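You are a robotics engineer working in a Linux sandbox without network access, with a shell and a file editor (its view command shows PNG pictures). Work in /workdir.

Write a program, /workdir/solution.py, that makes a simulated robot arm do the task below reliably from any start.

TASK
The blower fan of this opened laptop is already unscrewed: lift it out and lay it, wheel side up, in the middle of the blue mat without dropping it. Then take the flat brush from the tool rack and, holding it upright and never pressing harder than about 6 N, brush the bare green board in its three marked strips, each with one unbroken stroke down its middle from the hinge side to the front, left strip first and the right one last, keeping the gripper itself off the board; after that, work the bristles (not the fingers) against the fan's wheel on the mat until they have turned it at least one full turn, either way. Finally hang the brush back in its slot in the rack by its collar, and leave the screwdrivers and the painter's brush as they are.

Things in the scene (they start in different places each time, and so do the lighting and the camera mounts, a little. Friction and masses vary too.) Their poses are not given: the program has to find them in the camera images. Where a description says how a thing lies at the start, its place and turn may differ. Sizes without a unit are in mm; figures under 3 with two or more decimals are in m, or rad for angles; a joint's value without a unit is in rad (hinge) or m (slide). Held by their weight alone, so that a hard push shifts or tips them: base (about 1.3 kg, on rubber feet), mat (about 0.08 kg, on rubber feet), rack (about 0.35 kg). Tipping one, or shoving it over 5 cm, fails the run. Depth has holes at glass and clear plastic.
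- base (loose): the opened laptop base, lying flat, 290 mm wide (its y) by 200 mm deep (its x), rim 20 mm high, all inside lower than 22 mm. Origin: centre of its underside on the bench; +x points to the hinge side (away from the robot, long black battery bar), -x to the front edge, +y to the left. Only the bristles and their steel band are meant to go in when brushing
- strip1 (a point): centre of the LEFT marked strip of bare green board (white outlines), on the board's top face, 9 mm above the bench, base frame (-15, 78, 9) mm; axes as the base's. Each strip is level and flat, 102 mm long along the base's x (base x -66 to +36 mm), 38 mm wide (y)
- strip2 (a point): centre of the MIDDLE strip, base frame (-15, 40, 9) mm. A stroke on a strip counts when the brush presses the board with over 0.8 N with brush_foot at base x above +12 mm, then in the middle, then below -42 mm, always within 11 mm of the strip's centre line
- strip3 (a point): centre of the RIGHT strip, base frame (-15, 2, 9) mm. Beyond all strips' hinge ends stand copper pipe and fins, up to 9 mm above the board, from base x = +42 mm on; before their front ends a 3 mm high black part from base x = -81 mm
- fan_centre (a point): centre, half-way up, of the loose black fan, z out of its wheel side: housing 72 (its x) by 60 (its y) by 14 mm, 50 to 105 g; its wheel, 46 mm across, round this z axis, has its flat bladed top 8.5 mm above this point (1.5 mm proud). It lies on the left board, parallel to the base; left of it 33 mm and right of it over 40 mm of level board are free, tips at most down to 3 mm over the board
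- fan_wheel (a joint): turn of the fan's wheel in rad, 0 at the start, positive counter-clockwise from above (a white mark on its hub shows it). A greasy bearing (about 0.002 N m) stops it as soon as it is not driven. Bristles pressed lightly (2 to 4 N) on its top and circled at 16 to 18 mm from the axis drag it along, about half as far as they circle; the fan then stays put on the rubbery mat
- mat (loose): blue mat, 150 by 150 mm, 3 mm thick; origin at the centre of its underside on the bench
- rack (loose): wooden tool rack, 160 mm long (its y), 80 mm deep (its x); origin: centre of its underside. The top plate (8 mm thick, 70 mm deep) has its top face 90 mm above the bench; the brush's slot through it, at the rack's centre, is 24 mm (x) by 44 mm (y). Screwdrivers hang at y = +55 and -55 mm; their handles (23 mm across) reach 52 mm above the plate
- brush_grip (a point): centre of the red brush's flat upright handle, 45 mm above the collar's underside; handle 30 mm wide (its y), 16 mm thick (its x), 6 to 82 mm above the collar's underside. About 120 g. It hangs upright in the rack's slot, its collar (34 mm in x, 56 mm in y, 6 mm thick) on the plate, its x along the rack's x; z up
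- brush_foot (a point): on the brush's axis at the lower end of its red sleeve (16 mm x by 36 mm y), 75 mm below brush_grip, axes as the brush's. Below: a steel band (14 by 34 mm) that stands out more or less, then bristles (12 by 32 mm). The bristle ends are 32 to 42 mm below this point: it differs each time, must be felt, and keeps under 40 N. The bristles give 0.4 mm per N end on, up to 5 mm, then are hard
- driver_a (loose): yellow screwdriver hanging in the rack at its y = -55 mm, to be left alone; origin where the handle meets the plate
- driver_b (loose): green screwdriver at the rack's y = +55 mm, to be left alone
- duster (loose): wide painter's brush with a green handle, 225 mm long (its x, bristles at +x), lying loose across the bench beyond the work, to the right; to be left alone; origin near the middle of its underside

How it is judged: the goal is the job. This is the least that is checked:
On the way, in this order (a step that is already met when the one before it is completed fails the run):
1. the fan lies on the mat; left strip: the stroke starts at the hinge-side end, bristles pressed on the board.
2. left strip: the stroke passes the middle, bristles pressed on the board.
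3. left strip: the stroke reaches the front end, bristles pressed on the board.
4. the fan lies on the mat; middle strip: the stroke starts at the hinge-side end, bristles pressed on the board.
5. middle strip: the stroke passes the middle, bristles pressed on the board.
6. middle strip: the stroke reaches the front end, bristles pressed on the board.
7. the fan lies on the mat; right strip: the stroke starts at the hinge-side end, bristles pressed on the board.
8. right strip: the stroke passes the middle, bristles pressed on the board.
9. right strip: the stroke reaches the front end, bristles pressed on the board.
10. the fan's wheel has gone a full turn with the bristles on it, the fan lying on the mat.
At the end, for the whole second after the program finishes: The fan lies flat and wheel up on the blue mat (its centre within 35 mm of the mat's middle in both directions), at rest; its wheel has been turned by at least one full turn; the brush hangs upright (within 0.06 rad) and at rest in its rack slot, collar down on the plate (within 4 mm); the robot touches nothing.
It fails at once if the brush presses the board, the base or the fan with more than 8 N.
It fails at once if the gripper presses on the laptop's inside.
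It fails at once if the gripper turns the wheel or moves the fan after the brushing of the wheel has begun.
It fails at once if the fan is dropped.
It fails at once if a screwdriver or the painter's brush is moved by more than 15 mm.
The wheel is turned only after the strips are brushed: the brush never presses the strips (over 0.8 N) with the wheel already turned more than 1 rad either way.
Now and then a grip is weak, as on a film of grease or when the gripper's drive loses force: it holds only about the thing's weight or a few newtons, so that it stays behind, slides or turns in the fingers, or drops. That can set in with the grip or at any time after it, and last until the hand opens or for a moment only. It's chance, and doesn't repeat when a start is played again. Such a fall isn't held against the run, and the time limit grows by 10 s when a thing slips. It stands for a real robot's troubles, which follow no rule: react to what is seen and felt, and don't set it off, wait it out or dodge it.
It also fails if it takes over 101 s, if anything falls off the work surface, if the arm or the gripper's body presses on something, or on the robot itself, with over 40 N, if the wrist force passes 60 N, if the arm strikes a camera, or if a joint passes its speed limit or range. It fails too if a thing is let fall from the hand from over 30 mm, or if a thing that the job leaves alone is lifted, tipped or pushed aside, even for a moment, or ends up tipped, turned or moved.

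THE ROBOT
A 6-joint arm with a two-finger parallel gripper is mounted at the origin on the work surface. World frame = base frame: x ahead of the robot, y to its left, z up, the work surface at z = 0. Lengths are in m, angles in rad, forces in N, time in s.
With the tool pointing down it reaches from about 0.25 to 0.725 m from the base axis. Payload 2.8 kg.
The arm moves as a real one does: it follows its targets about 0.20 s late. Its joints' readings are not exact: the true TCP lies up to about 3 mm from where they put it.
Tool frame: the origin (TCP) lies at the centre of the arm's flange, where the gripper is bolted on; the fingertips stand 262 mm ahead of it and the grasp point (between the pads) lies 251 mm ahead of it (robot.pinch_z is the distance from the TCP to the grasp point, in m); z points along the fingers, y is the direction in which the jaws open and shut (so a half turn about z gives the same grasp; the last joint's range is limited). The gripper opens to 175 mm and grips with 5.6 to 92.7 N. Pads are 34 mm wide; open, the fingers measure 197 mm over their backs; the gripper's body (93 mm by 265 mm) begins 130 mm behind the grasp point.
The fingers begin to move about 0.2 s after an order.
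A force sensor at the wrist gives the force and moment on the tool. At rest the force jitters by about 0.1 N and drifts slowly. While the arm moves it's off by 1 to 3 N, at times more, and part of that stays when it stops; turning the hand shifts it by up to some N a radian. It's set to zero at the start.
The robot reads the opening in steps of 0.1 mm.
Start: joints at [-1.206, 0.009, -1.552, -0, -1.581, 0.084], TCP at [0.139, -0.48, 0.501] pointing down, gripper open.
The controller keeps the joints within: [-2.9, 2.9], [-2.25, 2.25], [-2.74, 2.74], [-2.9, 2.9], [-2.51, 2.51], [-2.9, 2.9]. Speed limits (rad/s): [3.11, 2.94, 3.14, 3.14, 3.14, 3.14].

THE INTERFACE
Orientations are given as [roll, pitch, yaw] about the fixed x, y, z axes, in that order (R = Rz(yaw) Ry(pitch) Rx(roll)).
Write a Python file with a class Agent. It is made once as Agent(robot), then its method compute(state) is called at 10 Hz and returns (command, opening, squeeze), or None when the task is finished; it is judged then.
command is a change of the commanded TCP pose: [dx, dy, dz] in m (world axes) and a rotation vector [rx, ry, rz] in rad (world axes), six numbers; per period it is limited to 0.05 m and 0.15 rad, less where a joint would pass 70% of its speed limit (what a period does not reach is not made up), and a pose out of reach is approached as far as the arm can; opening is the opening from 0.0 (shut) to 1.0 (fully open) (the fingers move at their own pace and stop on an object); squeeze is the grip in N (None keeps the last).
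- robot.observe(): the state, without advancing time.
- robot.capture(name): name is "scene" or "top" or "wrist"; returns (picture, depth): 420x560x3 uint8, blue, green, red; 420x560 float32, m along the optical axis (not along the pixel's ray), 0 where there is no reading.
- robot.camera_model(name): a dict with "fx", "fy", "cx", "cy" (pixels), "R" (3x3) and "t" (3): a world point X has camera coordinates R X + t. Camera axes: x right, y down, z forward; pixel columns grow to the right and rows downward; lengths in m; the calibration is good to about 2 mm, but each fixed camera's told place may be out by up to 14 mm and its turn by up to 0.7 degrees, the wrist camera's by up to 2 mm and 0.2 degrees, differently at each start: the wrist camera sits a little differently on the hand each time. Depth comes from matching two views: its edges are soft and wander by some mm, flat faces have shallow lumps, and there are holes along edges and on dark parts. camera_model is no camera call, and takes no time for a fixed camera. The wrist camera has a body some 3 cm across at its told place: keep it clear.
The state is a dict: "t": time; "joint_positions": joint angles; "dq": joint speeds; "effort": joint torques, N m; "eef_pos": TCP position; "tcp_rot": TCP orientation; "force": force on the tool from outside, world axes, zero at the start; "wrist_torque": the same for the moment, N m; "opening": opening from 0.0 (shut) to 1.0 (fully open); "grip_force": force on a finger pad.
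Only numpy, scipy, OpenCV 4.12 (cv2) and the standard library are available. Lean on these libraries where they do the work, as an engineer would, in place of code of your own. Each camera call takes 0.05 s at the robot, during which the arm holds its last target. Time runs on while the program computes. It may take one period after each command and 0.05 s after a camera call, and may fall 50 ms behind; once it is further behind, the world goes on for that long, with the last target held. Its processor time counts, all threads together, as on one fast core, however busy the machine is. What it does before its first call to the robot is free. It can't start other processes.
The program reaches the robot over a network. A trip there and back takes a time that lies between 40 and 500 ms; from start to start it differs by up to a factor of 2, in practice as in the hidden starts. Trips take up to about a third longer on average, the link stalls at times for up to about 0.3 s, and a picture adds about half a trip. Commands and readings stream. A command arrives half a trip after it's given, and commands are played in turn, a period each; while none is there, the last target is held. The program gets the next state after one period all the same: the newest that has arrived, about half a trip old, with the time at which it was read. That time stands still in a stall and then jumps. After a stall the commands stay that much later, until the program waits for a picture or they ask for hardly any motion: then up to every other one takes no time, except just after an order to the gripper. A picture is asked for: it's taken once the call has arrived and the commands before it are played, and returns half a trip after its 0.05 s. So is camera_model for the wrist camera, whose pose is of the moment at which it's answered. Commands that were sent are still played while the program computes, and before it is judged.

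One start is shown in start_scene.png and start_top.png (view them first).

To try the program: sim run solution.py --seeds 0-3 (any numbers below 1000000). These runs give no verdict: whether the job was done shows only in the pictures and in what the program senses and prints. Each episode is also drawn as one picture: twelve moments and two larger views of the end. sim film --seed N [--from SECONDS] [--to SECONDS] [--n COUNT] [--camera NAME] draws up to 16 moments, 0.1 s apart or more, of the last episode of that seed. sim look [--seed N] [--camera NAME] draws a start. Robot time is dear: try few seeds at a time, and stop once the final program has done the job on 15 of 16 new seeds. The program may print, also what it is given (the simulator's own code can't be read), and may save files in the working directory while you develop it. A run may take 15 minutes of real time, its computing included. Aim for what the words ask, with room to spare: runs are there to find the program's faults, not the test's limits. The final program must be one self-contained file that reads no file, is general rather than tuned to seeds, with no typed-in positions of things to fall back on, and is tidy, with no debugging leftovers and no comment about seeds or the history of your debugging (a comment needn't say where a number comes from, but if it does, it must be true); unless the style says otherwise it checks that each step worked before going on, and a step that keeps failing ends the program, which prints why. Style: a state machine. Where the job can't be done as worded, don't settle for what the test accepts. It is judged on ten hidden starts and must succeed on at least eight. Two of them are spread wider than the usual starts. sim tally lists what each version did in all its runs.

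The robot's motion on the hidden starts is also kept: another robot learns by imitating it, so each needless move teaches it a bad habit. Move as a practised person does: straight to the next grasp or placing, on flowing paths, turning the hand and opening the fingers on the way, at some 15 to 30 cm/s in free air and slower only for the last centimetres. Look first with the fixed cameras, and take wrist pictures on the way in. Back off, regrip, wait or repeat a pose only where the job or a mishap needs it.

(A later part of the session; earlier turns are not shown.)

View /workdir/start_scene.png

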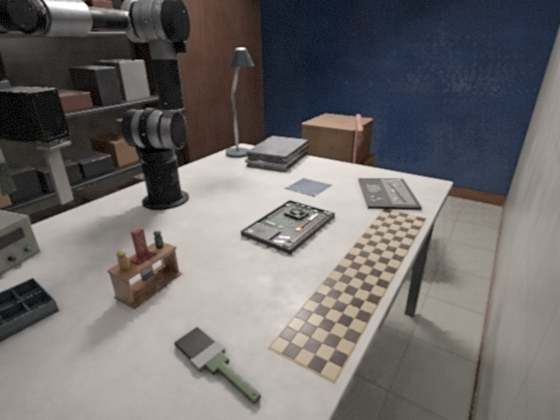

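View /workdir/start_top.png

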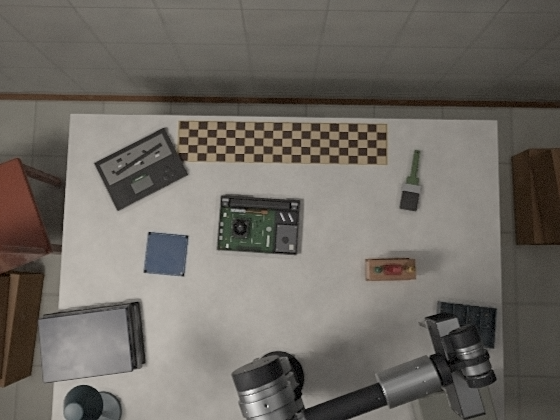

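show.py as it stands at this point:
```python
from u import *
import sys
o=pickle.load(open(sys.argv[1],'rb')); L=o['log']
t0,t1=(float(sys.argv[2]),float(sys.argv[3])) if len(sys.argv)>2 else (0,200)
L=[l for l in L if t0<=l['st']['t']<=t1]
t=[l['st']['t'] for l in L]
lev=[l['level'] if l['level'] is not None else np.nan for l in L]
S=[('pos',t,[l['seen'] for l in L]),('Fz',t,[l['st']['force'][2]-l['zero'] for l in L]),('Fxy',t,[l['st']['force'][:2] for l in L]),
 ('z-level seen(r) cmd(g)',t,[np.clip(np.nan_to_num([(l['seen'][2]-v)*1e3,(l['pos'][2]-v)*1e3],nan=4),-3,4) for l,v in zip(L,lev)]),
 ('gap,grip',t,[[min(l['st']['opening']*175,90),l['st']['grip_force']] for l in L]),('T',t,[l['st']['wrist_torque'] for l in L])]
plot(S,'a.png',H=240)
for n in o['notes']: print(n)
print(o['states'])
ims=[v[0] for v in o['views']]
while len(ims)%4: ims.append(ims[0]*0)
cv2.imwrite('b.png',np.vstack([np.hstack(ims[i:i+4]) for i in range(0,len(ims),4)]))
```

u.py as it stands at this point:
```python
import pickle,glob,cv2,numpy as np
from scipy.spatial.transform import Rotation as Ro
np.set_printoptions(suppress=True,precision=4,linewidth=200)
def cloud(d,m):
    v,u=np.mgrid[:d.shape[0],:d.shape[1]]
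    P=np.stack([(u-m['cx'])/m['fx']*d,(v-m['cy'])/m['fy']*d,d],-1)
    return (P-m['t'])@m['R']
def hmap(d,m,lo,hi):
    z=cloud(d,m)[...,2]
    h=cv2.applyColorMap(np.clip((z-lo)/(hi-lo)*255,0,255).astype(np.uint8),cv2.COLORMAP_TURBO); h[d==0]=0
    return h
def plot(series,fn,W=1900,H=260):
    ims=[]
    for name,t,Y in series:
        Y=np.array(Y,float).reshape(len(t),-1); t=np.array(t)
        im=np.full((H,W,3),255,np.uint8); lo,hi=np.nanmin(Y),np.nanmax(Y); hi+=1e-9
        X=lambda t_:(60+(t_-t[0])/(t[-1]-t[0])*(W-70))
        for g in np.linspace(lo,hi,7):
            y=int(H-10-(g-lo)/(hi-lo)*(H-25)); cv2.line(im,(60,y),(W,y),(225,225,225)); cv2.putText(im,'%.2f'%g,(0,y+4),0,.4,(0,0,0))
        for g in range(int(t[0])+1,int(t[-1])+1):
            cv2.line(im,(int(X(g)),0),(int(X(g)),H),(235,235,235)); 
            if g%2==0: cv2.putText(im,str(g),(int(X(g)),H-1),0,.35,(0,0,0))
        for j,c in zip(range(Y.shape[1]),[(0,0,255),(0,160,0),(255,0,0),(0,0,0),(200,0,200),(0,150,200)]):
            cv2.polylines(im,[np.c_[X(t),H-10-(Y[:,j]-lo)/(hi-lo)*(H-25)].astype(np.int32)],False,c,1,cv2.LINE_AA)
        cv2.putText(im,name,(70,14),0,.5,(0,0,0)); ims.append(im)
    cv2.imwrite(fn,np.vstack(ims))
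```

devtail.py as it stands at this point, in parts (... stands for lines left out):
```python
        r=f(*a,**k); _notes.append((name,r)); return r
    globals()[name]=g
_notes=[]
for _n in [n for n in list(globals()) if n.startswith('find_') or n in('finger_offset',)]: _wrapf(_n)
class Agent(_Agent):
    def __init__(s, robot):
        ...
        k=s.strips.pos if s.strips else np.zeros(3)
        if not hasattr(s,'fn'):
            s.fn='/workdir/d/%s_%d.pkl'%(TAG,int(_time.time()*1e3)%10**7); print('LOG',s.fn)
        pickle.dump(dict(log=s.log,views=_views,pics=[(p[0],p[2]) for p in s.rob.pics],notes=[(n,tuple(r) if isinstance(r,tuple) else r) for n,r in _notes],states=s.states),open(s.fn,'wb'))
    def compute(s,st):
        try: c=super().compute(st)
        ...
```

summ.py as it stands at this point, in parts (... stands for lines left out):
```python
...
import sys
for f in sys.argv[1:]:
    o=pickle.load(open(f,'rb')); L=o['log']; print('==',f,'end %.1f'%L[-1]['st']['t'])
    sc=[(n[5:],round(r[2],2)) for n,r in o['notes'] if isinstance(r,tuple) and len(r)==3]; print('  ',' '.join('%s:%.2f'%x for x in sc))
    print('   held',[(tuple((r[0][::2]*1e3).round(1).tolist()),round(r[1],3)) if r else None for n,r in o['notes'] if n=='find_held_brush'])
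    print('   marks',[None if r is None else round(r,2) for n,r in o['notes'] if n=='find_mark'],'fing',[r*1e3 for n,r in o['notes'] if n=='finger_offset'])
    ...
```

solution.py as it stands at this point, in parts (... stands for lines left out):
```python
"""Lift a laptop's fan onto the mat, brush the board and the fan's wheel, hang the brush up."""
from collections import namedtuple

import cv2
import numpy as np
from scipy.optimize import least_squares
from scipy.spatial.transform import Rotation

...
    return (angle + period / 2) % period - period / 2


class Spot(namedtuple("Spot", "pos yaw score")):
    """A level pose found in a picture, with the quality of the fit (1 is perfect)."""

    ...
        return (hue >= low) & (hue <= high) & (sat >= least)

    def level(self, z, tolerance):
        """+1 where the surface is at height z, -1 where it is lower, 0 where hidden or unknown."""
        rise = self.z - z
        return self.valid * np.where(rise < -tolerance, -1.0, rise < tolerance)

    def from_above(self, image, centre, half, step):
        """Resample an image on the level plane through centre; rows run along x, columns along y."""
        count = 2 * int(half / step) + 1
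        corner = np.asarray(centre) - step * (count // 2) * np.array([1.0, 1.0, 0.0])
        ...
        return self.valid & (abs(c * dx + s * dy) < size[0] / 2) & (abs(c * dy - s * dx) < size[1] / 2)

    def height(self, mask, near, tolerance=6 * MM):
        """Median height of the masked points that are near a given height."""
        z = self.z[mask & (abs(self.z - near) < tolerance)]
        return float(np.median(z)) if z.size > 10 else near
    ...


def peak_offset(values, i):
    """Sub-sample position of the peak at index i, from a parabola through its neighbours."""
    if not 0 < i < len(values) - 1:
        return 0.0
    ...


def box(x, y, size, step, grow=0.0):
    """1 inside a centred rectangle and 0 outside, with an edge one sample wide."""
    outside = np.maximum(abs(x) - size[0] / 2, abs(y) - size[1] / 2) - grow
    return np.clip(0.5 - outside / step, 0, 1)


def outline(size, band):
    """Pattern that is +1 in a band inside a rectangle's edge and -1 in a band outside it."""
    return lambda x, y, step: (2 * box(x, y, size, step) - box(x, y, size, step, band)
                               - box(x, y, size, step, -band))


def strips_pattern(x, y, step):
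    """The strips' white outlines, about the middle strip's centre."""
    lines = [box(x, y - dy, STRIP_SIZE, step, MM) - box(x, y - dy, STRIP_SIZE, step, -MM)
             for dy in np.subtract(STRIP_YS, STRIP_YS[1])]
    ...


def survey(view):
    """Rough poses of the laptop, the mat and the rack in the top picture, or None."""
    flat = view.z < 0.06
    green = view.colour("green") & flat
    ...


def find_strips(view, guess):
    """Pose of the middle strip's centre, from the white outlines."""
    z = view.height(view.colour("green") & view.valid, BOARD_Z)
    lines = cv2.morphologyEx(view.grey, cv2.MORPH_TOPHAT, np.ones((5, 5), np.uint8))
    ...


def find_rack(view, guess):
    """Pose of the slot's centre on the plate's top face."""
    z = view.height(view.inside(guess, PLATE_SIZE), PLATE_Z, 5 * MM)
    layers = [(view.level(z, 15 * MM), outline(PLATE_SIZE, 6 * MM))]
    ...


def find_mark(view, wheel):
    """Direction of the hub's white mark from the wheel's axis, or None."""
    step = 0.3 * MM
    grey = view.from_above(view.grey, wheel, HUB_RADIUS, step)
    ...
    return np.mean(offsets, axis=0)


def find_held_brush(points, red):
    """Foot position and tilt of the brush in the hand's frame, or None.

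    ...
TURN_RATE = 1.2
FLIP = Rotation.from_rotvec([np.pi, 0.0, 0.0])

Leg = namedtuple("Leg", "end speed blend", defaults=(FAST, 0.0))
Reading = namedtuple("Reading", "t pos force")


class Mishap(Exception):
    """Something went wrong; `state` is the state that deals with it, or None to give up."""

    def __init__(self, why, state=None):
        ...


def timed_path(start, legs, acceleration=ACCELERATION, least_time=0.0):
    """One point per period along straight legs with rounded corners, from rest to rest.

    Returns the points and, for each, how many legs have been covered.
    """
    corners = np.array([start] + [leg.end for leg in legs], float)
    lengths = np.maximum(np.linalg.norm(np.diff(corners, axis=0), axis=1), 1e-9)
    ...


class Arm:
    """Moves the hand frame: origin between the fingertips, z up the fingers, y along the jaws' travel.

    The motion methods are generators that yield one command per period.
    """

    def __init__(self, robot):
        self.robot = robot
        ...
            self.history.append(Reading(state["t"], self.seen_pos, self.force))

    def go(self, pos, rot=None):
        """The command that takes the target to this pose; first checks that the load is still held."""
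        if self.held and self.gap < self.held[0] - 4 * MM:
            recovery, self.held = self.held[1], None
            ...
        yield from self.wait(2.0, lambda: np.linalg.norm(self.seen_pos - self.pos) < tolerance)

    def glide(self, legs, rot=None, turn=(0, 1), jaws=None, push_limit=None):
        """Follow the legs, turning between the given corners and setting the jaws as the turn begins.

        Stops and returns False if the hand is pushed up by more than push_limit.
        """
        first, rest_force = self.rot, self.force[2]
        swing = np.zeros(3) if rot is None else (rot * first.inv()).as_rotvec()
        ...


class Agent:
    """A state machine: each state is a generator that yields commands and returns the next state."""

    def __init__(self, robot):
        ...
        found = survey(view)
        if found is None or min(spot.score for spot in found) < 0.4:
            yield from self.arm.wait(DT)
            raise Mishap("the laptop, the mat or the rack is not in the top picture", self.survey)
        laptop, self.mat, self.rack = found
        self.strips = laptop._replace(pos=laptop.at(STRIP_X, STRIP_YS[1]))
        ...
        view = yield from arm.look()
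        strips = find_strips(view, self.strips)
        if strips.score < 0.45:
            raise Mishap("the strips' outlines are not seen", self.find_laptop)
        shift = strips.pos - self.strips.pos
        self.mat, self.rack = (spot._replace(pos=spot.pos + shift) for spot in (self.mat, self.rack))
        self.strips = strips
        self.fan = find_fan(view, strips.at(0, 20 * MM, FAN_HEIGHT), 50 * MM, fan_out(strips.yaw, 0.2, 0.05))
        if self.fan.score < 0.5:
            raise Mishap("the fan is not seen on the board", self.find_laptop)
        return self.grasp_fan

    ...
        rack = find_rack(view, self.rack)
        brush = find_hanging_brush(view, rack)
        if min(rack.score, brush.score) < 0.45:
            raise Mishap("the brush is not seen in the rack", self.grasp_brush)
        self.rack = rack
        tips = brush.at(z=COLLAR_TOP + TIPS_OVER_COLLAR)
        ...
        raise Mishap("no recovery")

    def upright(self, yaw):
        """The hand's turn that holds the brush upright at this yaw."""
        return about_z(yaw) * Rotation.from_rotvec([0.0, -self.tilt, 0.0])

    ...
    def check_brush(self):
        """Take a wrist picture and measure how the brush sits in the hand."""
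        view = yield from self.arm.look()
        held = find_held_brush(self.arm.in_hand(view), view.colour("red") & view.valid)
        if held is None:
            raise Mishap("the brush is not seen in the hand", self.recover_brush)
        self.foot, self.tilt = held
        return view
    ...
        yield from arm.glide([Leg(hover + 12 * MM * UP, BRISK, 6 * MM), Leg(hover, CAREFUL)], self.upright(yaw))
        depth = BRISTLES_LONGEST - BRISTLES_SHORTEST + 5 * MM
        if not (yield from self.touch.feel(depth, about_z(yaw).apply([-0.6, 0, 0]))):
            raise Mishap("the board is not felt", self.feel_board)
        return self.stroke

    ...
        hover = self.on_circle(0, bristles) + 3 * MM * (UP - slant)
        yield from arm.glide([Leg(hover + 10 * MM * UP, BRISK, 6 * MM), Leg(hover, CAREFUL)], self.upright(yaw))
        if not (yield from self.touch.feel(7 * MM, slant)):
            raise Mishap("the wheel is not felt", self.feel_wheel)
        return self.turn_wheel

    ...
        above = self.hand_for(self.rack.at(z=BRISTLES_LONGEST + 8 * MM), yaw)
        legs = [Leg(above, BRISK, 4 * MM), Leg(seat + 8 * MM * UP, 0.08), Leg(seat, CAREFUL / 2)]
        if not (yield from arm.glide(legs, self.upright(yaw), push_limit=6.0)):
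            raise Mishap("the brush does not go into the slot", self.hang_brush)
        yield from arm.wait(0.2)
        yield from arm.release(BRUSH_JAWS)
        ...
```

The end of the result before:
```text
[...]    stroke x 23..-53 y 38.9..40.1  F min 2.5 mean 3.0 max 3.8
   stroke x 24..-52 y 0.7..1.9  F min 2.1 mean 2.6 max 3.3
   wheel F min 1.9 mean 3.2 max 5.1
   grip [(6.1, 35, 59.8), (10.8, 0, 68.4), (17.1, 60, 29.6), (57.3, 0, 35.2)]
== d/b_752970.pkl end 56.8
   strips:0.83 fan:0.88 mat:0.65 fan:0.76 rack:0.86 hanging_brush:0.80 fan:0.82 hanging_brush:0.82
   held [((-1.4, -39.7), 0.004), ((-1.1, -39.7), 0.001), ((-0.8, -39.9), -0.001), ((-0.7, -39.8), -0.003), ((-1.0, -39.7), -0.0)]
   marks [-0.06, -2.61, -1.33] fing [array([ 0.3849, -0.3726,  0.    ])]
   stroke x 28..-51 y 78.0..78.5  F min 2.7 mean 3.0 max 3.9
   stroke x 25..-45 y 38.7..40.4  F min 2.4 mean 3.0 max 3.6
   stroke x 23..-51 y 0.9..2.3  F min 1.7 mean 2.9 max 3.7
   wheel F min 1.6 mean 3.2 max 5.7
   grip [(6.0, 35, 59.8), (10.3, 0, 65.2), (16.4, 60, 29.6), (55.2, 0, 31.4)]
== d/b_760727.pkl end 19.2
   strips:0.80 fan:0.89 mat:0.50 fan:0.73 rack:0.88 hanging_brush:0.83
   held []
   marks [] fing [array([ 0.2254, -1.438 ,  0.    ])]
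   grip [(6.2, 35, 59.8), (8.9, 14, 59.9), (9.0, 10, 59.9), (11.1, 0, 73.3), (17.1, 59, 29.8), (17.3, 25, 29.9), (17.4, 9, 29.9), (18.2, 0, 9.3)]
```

```bash
cd /workdir; python3 show.py d/b_760727.pkl >/dev/null; cp a.png c.png; cp b.png e.png; python3 show.py d/b_752970.pkl 22 50 > /dev/null; python3 - <<'E'
from u import *
o=pickle.load(open('d/b_760727.pkl','rb'))
print(o['notes'])
for l in o['log']:
    t=l['st']['t']
    if 8.6<t<9.3 or 16.8<t<18.6: print('%.2f'%t,l['name'][:8],(l['seen']*1e3).round(1),(l['pos']*1e3).round(1),l['st']['force'].round(1),round(l['st']['opening']*175,1),round(l['st']['grip_force'],2))
E
```

View /workdir/a.png

View /workdir/pics/film_13_6.png

```text
[('finger_offset', array([ 0.0002, -0.0014,  0.    ])), ('find_strips', (array([0.5347, 0.1439, 0.0118]), -0.04678854210302171, 0.8009513020515442)), ('find_fan', (array([0.5382, 0.1698, 0.0255]), -0.06487409127876104, 0.8868833184242249)), ('find_mat', (array([ 0.5278, -0.3321,  0.0058]), 0.2070530727505681, 0.49784934520721436)), ('find_fan', (array([ 0.5349, -0.3211,  0.0606]), -0.06417591279372513, 0.7306032776832581)), ('find_rack', (array([0.5758, 0.402 , 0.0923]), 0.17621085204183962, 0.8847518563270569)), ('find_hanging_brush', (array([0.5766, 0.4015, 0.062 ]), 0.17621085204183962, 0.8324280381202698))]
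8.67 lay_fan [ 533.9 -283.3   54. ] [ 533.8 -321.2   52. ] [-3.7 -2.2  0.1] 59.8 35.0
8.77 lay_fan [ 533.8 -299.1   53.6] [ 533.8 -321.2   52. ] [-4.3 -1.9  0.1] 59.8 35.0
8.87 lay_fan [ 533.8 -310.    53. ] [ 533.8 -321.2   52. ] [-3.9 -2.2 -0.1] 59.9 13.95
8.97 lay_fan [ 533.7 -316.2   52.5] [ 533.8 -321.2   52. ] [-3.7 -1.3 -0.7] 59.9 10.06
9.07 lay_fan [ 533.8 -318.9   52.4] [ 533.8 -321.2   52. ] [-3.9 -1.  -0.7] 59.9 10.02
9.17 lay_fan [ 533.9 -320.    52.5] [ 533.8 -321.2   52. ] [-4.  -1.  -0.5] 59.9 10.01
9.27 lay_fan [ 534.  -321.    52.5] [ 533.4 -321.8   50.1] [-4.  -1.1 -0.8] 59.9 10.01
16.86 grasp_br [576.8 401.7 102.4] [576.6 401.5 101.5] [-4.5 -1.4  0.2] 43.9 0.0
16.95 grasp_br [576.8 401.7 102.2] [576.6 401.5 101.5] [-4.6 -1.6  0.3] 43.9 0.0
17.05 grasp_br [576.8 401.7 102.1] [576.6 401.5 101.5] [-4.9 -2.1  1.3] 29.8 58.72
17.05 feel_boa [576.8 401.7 102.1] [576.6 401.5 104. ] [-4.9 -2.1  1.3] 29.8 58.72
17.26 feel_boa [576.8 401.7 102.1] [576.6 401.5 111.4] [-4.7 -1.7  1.3] 29.9 25.28
17.35 feel_boa [576.8 401.7 102. ] [576.6 401.5 123.8] [-4.6 -1.4  0.9] 29.9 9.25
17.46 feel_boa [576.8 401.7 101.9] [576.6 401.5 141.1] [-4.3 -1.3  0.9] 29.9 9.07
17.56 feel_boa [576.8 401.7 101.9] [576.6 401.5 161. ] [-4.3 -1.2 -0.4] 29.9 9.06
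17.66 feel_boa [575.9 401.  104.6] [576.6 401.5 181. ] [-5.2 -1.5 -2.5] 29.9 9.06
17.75 feel_boa [575.7 400.8 111.7] [576.6 401.5 200.9] [-3.6 -1.6 -2.3] 29.9 9.06
17.86 feel_boa [576.2 401.2 127.1] [576.8 399.5 220.2] [-4.  -1.8 -1.8] 29.9 9.07
17.95 feel_boa [576.8 401.7 144. ] [577.6 390.7 233.1] [-4.8 -2.4 -1. ] 29.9 9.06
18.06 feel_boa [577.2 402.  164.8] [579.1 374.6 238.7] [-4.1 -1.2  0.2] 29.9 9.06
18.16 recover_ [577.4 402.1 185. ] [579.1 374.6 238.7] [-4.1 -3.3 -0.6] 9.3 0.0
18.26 recover_ [577.9 401.1 205.3] [579.1 374.6 238.7] [-4.4 -1.6  0.4] 1.1 0.0
18.36 recover_ [578.3 396.3 219.8] [579.1 374.6 238.7] [-5.4 -0.6  0.9] 0.4 0.0
18.46 recover_ [579.1 386.3 230. ] [579.1 374.6 238.7] [-4.3 -1.6  0.4] 0.4 0.0
18.56 recover_ [580.4 379.3 237.4] [579.1 374.6 238.7] [-3.9 -1.9  0.9] 0.4 0.0
```

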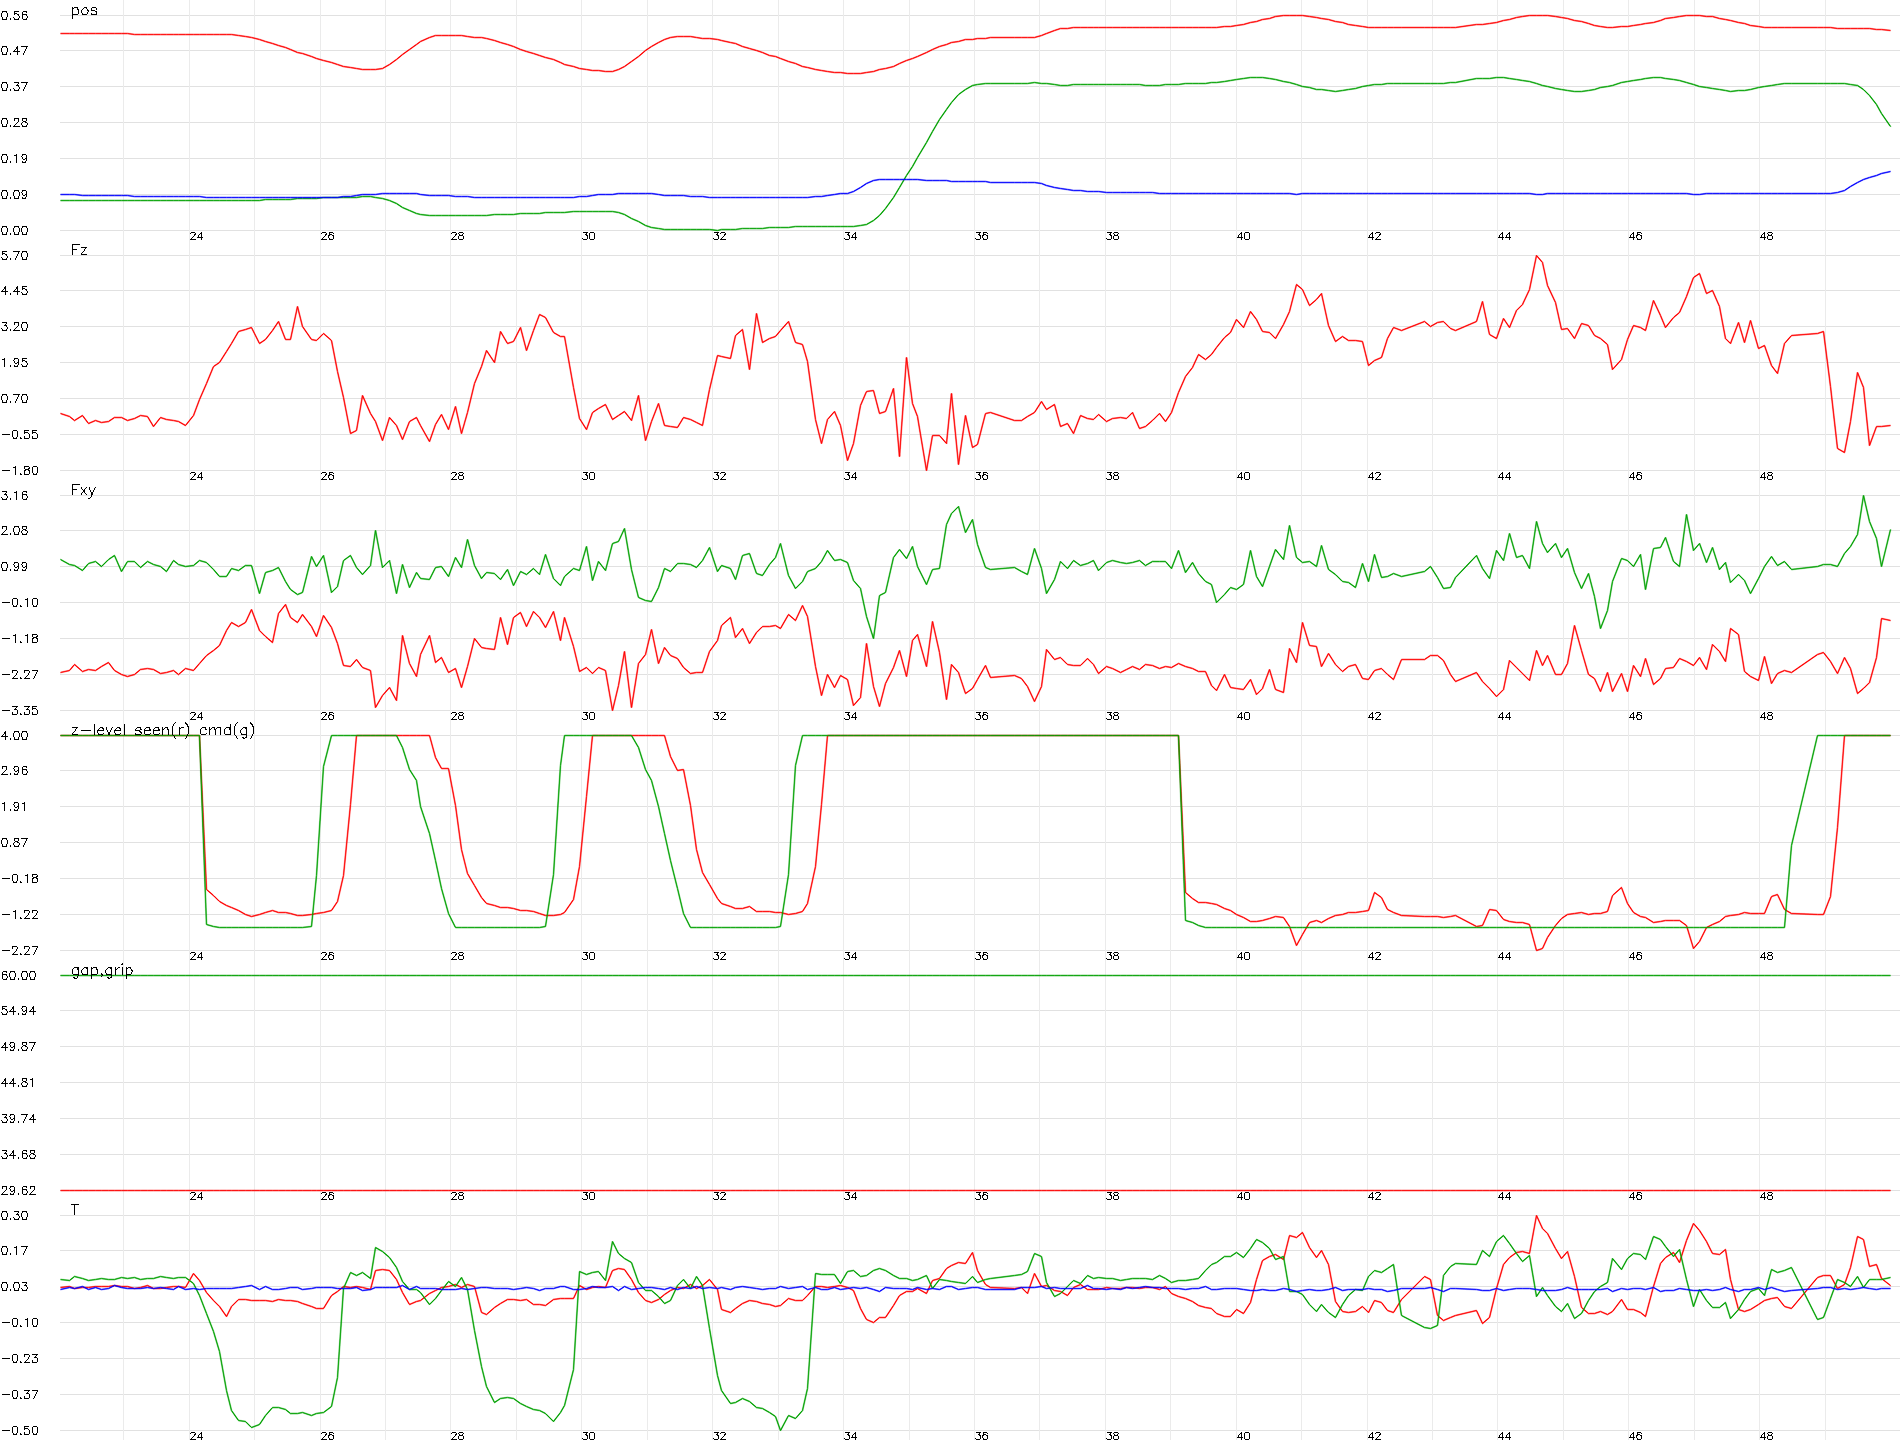

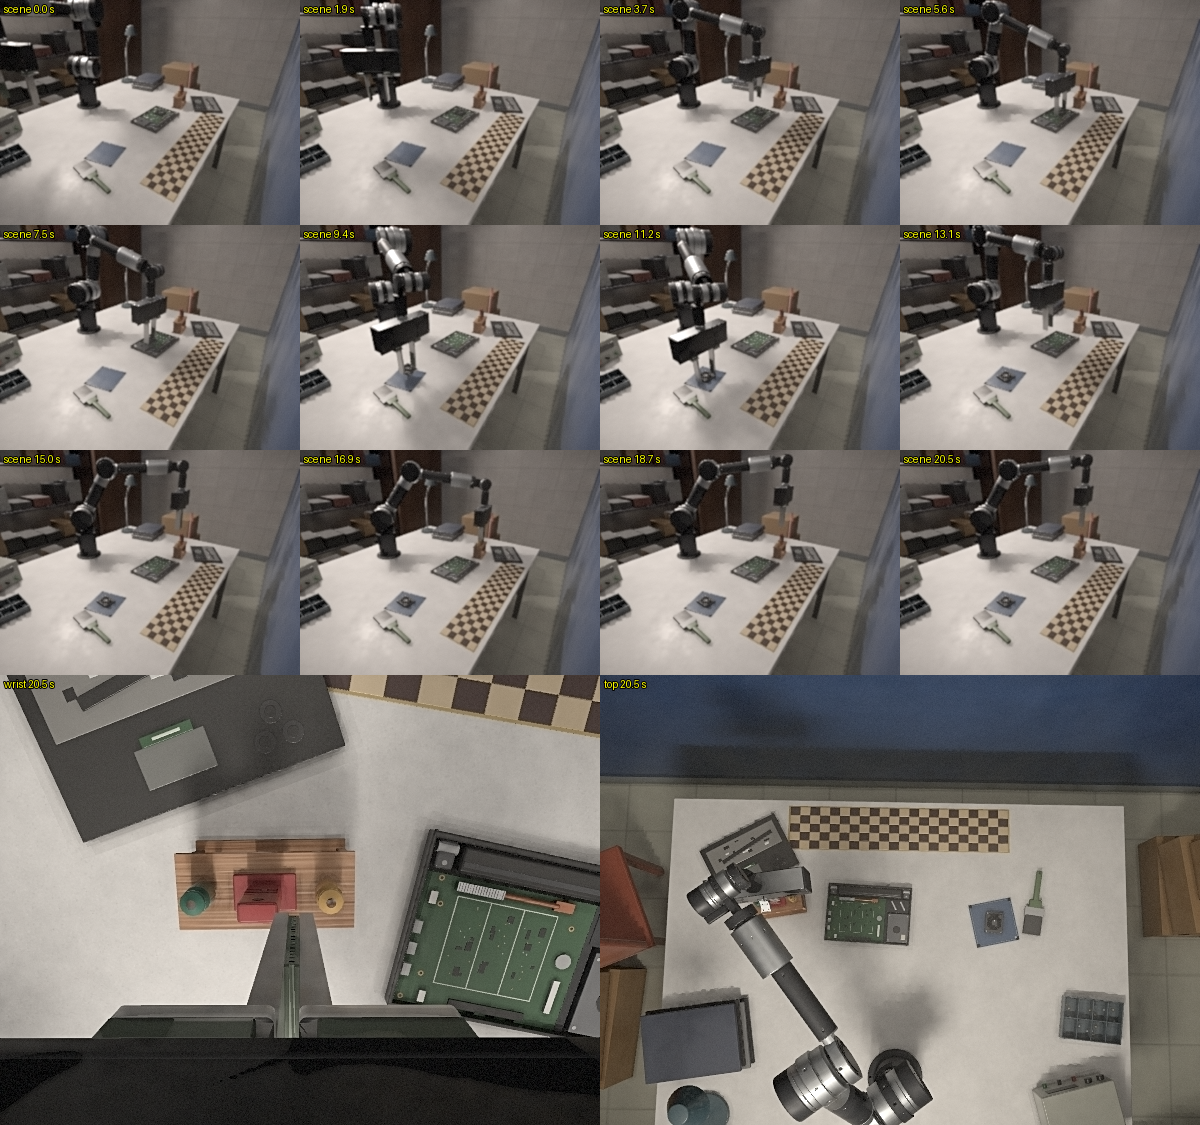

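```bash
cd /workdir; cp solution.py v1.py; cat > solution.py <<'E'
"""Lift a laptop's fan onto the mat, brush the board and the fan's wheel, hang the brush up.

Nominal states: survey, find_laptop, grasp_fan, lay_fan, find_brush, grasp_brush, feel_board,
stroke (three times), feel_wheel, turn_wheel, hang_brush.
After a slip or a drop: recover_fan, recover_brush, pick_up_brush, regrip_brush.
"""
import copy
from collections import namedtuple

import cv2
import numpy as np
from scipy.optimize import least_squares
from scipy.spatial.transform import Rotation

cv2.setNumThreads(1)

MM = 1e-3
DT = 0.1
UP = np.array([0.0, 0.0, 1.0])

# Gripper
FINGER_LENGTH = 262 * MM
FULL_OPENING = 175 * MM
PAD_WIDTH = 34 * MM
FINGER_THICKNESS = 11 * MM

# Laptop; x and y in its own frame
LAPTOP_SIZE = (200 * MM, 290 * MM)
BOARD_Z = 9 * MM
STRIP_X = -15 * MM
STRIP_YS = (78 * MM, 40 * MM, 2 * MM)
STRIP_SIZE = (102 * MM, 38 * MM)

# Fan and mat
FAN_SIZE = (72 * MM, 60 * MM)
FAN_HEIGHT = 14 * MM
WHEEL_PROUD = 1.5 * MM
WHEEL_RADIUS = 23 * MM
HUB_RADIUS = 9 * MM
MAT_SIZE = (150 * MM, 150 * MM)
MAT_Z = 3 * MM

# Rack and brush; the brush's heights count from its foot
PLATE_SIZE = (70 * MM, 160 * MM)
PLATE_Z = 90 * MM
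DRIVER_HEIGHT = 52 * MM
HANDLE_SIZE = (16 * MM, 30 * MM)
COLLAR_SIZE = (34 * MM, 56 * MM)
SLEEVE_SIZE = (16 * MM, 36 * MM)
COLLAR_BOTTOM = 30 * MM
COLLAR_TOP = 36 * MM
HANDLE_TOP = 112 * MM
BRISTLE_RANGE = (32 * MM, 42 * MM)
BRISTLE_GIVE = 0.4 * MM  # per N


def about_y(angle):
    return Rotation.from_rotvec([0.0, angle, 0.0])


def about_z(angle):
    return Rotation.from_rotvec([0.0, 0.0, angle])


def yaw_of(rot):
    """Heading of a frame's x axis, read from its y axis so that it holds at any pitch."""
    side = rot.apply([0.0, 1.0, 0.0])
    return float(np.arctan2(-side[0], side[1]))


def bearing(point):
    return float(np.arctan2(point[1], point[0]))


def nearest(angle, reference, period):
    """The angle, give or take whole periods, that is closest to the reference."""
    return reference + (angle - reference + period / 2) % period - period / 2


def at_height(point, z):
    return np.array([point[0], point[1], z])


def apart(a, b):
    """Horizontal distance."""
    return np.linalg.norm((np.asarray(a) - b)[..., :2], axis=-1)


class Spot(namedtuple("Spot", "pos yaw score", defaults=(1.0,))):
    """A level pose, with the quality of its fit to the picture (1 is perfect)."""

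    def at(self, x=0.0, y=0.0, z=0.0):
        return self.pos + about_z(self.yaw).apply([x, y, z])

    def local(self, point):
        return about_z(-self.yaw).apply(point - self.pos)


# The brush's foot and its tilt about y, in a frame whose y is the brush's axis `across` (0: x, 1: y).
Seat = namedtuple("Seat", "foot tilt across")


# --------------------------------------------------------------------------- vision

class View:
    """One colour and depth picture with the 3D point of each pixel."""

    COLOURS = {"green": (45, 90, 30), "blue": (95, 125, 40), "red": (165, 185, 80)}  # hues, least saturation

    def __init__(self, picture, depth, model):
        self.K = np.array([[model["fx"], 0, model["cx"]], [0, model["fy"], model["cy"]], [0, 0, 1]])
        self.R, self.t = np.asarray(model["R"]), np.asarray(model["t"])
        rows, cols = np.indices(depth.shape, dtype=np.float32)
        local = np.dstack([(cols - model["cx"]) / model["fx"] * depth,
                           (rows - model["cy"]) / model["fy"] * depth, depth])
        self.points = cv2.transform(local.astype(np.float32), np.c_[self.R.T, -self.R.T @ self.t])
        self.valid = depth > 0
        self.grey = cv2.cvtColor(picture, cv2.COLOR_BGR2GRAY).astype(np.float32)
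        bench = self.valid & (abs(self.z) < 30 * MM)
        if bench.any():
            bench &= self.grey >= np.percentile(self.grey[bench][::7], 60)
        white = np.maximum(cv2.mean(picture, bench.astype(np.uint8))[:3], 1.0)
        self.white = white.mean()
        balanced = cv2.transform(cv2.GaussianBlur(picture, (3, 3), 0), np.diag(self.white / white))
        hue, self.saturation, _ = cv2.split(cv2.cvtColor(balanced, cv2.COLOR_BGR2HSV))
        self.hue = np.where(hue < 20, hue + 180, hue)

    @property
    def z(self):
        return self.points[..., 2]

    @property
    def eye(self):
        return -self.R.T @ self.t

    def reframed(self, origin, rot):
        """The same picture with its points given in another frame."""
        view, axes = copy.copy(self), rot.as_matrix()
        view.points = cv2.transform(self.points, np.c_[axes.T, -axes.T @ origin])
        view.R, view.t = self.R @ axes, self.R @ origin + self.t
        return view

    def colour(self, name):
        low, high, least = self.COLOURS[name]
        return (self.hue >= low) & (self.hue <= high) & (self.saturation >= least)

    def level(self, z, tolerance):
        """+1 where the surface is at height z, -1 where it is lower, 0 where hidden or unknown."""
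        rise = self.z - z
        return self.valid * np.where(rise < -tolerance, -1.0, rise < tolerance)

    def inside(self, spot, size):
        """Mask of the pixels whose points lie over a rectangle centred on a spot."""
        x, y = np.moveaxis(self.reframed(spot.pos, about_z(spot.yaw)).points[..., :2], -1, 0)
        return self.valid & (abs(x) < size[0] / 2) & (abs(y) < size[1] / 2)

    def height(self, mask, near, tolerance=6 * MM):
        """Median height of the masked points that are near a given height."""
        z = self.z[mask & self.valid & (abs(self.z - near) < tolerance)]
        return float(np.median(z)) if z.size > 10 else near

    def from_above(self, image, centre, half, step):
        """Resample an image on the level plane through centre; rows run along x, columns along y."""
        count = 2 * int(half / step) + 1
        corner = np.asarray(centre) - step * (count // 2) * np.array([1.0, 1.0, 0.0])
        H = self.K @ np.c_[self.R[:, 1] * step, self.R[:, 0] * step, self.R @ corner + self.t]
        return cv2.warpPerspective(image.astype(np.float32), H, (count, count),
                                   flags=cv2.INTER_LINEAR | cv2.WARP_INVERSE_MAP)

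    def match(self, layers, radius, centre, span, yaws, step):
        """Best pose of a pattern within span of centre. A layer is (feature image, pattern function)."""
        n = int(radius / step)
        gx, gy = np.mgrid[-n:n + 1, -n:n + 1].astype(np.float32) * step
        maps = [self.from_above(image, centre, span + radius, step) for image, _ in layers]
        scores = []
        for yaw in yaws:
            c, s = np.cos(yaw), np.sin(yaw)
            patterns = [shape(c * gx + s * gy, c * gy - s * gx, step).astype(np.float32) for _, shape in layers]
            total = sum(cv2.matchTemplate(m, p, cv2.TM_CCORR) for m, p in zip(maps, patterns))
            scores.append(total / sum(abs(p).sum() for p in patterns))
        scores = np.array(scores)
        best = np.unravel_index(scores.argmax(), scores.shape)
        k, i, j = (best[a] + peak_offset(scores[best[:a] + (slice(None),) + best[a + 1:]], best[a])
                   for a in range(3))
        middle = scores.shape[1] // 2
        pos = np.asarray(centre) + step * np.array([i - middle, j - middle, 0.0])
        return Spot(pos, float(np.interp(k, np.arange(len(yaws)), yaws)), float(scores[best]))

    def largest_patch(self, mask):
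        """Points of the largest patch of a mask on the bench within the arm's reach, or None."""
        reach = np.hypot(self.points[..., 0], self.points[..., 1])
        mask = mask & self.valid & (reach > 0.22) & (reach < 0.82) & (self.points[..., 0] > 0.15) & (self.z > -0.05)
        count, labels = cv2.connectedComponents(cv2.dilate(mask.astype(np.uint8), np.ones((3, 3), np.uint8)))
        if count < 2:
            return None
        return self.points[mask & (labels == np.bincount(labels[mask]).argmax())].astype(float)


def peak_offset(values, i):
    """Sub-sample position of the peak at index i, from a parabola through its neighbours."""
    if not 0 < i < len(values) - 1:
        return 0.0
    a, b, c = values[i - 1:i + 2]
    return 0.5 * (a - c) / min(a - 2 * b + c, -1e-9)


def spread(middle, half, step):
    return middle + np.arange(-half, half + step / 2, step)


def signed(mask):
    return 2.0 * mask - 1.0


def box(x, y, size, step, grow=0.0):
    """1 inside a centred rectangle and 0 outside, with an edge one sample wide."""
    outside = np.maximum(abs(x) - size[0] / 2, abs(y) - size[1] / 2) - grow
    return np.clip(0.5 - outside / step, 0, 1)


def disc(x, y, radius, step):
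    return np.clip(0.5 - (np.hypot(x, y) - radius) / step, 0, 1)


def outline(size, band):
    """Pattern that is +1 in a band inside a rectangle's edge and -1 in a band outside it."""
    return lambda x, y, step: (2 * box(x, y, size, step) - box(x, y, size, step, band)
                               - box(x, y, size, step, -band))


def board_pattern(x, y, step):
    """The green part of the laptop, about the laptop's centre."""
    return 0.5 * box(x - STRIP_X, y - STRIP_YS[1], (130 * MM, 180 * MM), step)


def strips_pattern(x, y, step):
    """The strips' white outlines, about the middle strip's centre."""
    return np.max([box(x, y - dy, STRIP_SIZE, step, MM) - box(x, y - dy, STRIP_SIZE, step, -MM)
                   for dy in np.subtract(STRIP_YS, STRIP_YS[1])], axis=0)


def fan_pattern(x, y, step):
    return outline(FAN_SIZE, 3 * MM)(x, y, step) + disc(x, y, HUB_RADIUS, step)


def blades_pattern(x, y, step):
    return disc(x, y, WHEEL_RADIUS, step) - 3 * disc(x, y, HUB_RADIUS, step)


def locate_all(view):
    """Rough poses of the laptop, the mat and the rack in the top picture, or None."""
    flat = view.z < 60 * MM
    green, blue = view.colour("green") & flat, view.colour("blue") & flat
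    patches = [view.largest_patch(m) for m in (green, blue, view.colour("red") & ~flat & (view.z < 0.22))]
    if any(patch is None for patch in patches):
        return None
    board, mat, brush = (np.median(patch, axis=0) for patch in patches)
    floor = mat[2] - MAT_Z
    dark, tall = view.grey < 0.6 * view.white, view.z > floor + 50 * MM
    return (view.match([(signed(dark), outline(LAPTOP_SIZE, 10 * MM)), (green, board_pattern)], 190 * MM,
                       board, 110 * MM, spread(0, 0.8, 0.05), 4 * MM),
            view.match([(signed(blue), outline(MAT_SIZE, 15 * MM))], 130 * MM,
                       mat, 40 * MM, spread(0, 0.8, 0.1), 4 * MM),
            view.match([(signed(tall) * view.valid, outline(PLATE_SIZE, 15 * MM))], 110 * MM,
                       at_height(brush, floor + PLATE_Z), 30 * MM, spread(0, 1.5, 0.075), 4 * MM))


def locate_strips(view, guess):
    """Pose of the middle strip's centre, from the white outlines."""
    z = view.height(view.colour("green"), BOARD_Z)
    lines = cv2.morphologyEx(view.grey, cv2.MORPH_TOPHAT, np.ones((5, 5), np.uint8))
    layers = [(np.clip(lines / (0.2 * view.white), 0, 1.5) * (abs(view.z - z) < 3 * MM), strips_pattern)]
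    rough = view.match(layers, 80 * MM, at_height(guess.pos, z), 50 * MM, spread(guess.yaw, 0.09, 0.03), MM)
    return view.match(layers, 80 * MM, rough.pos, 3 * MM, spread(rough.yaw, 0.02, 0.01), MM)


def locate_fan(view, centre, span, yaws):
    """Pose of the centre of the level fan's top face, looked for at the height of centre."""
    layers = [(view.level(centre[2], 5 * MM), fan_pattern)]
    rough = view.match(layers, 52 * MM, centre, span, yaws, 1.5 * MM)
    z = view.height(view.inside(rough, FAN_SIZE), centre[2], 3 * MM)
    return view.match(layers, 52 * MM, at_height(rough.pos, z), 3 * MM, spread(rough.yaw, 0.06, 0.02), 0.7 * MM)


def locate_loose_fan(view, centre, span):
    """Top centre and turn of a wheel-up fan that may lie at a slant, or None.

    The wheel is told by the grooves between its blades, the slant by a plane through the ridges.
    """
    z = np.where(view.valid, view.z, -1.0).astype(np.float32)
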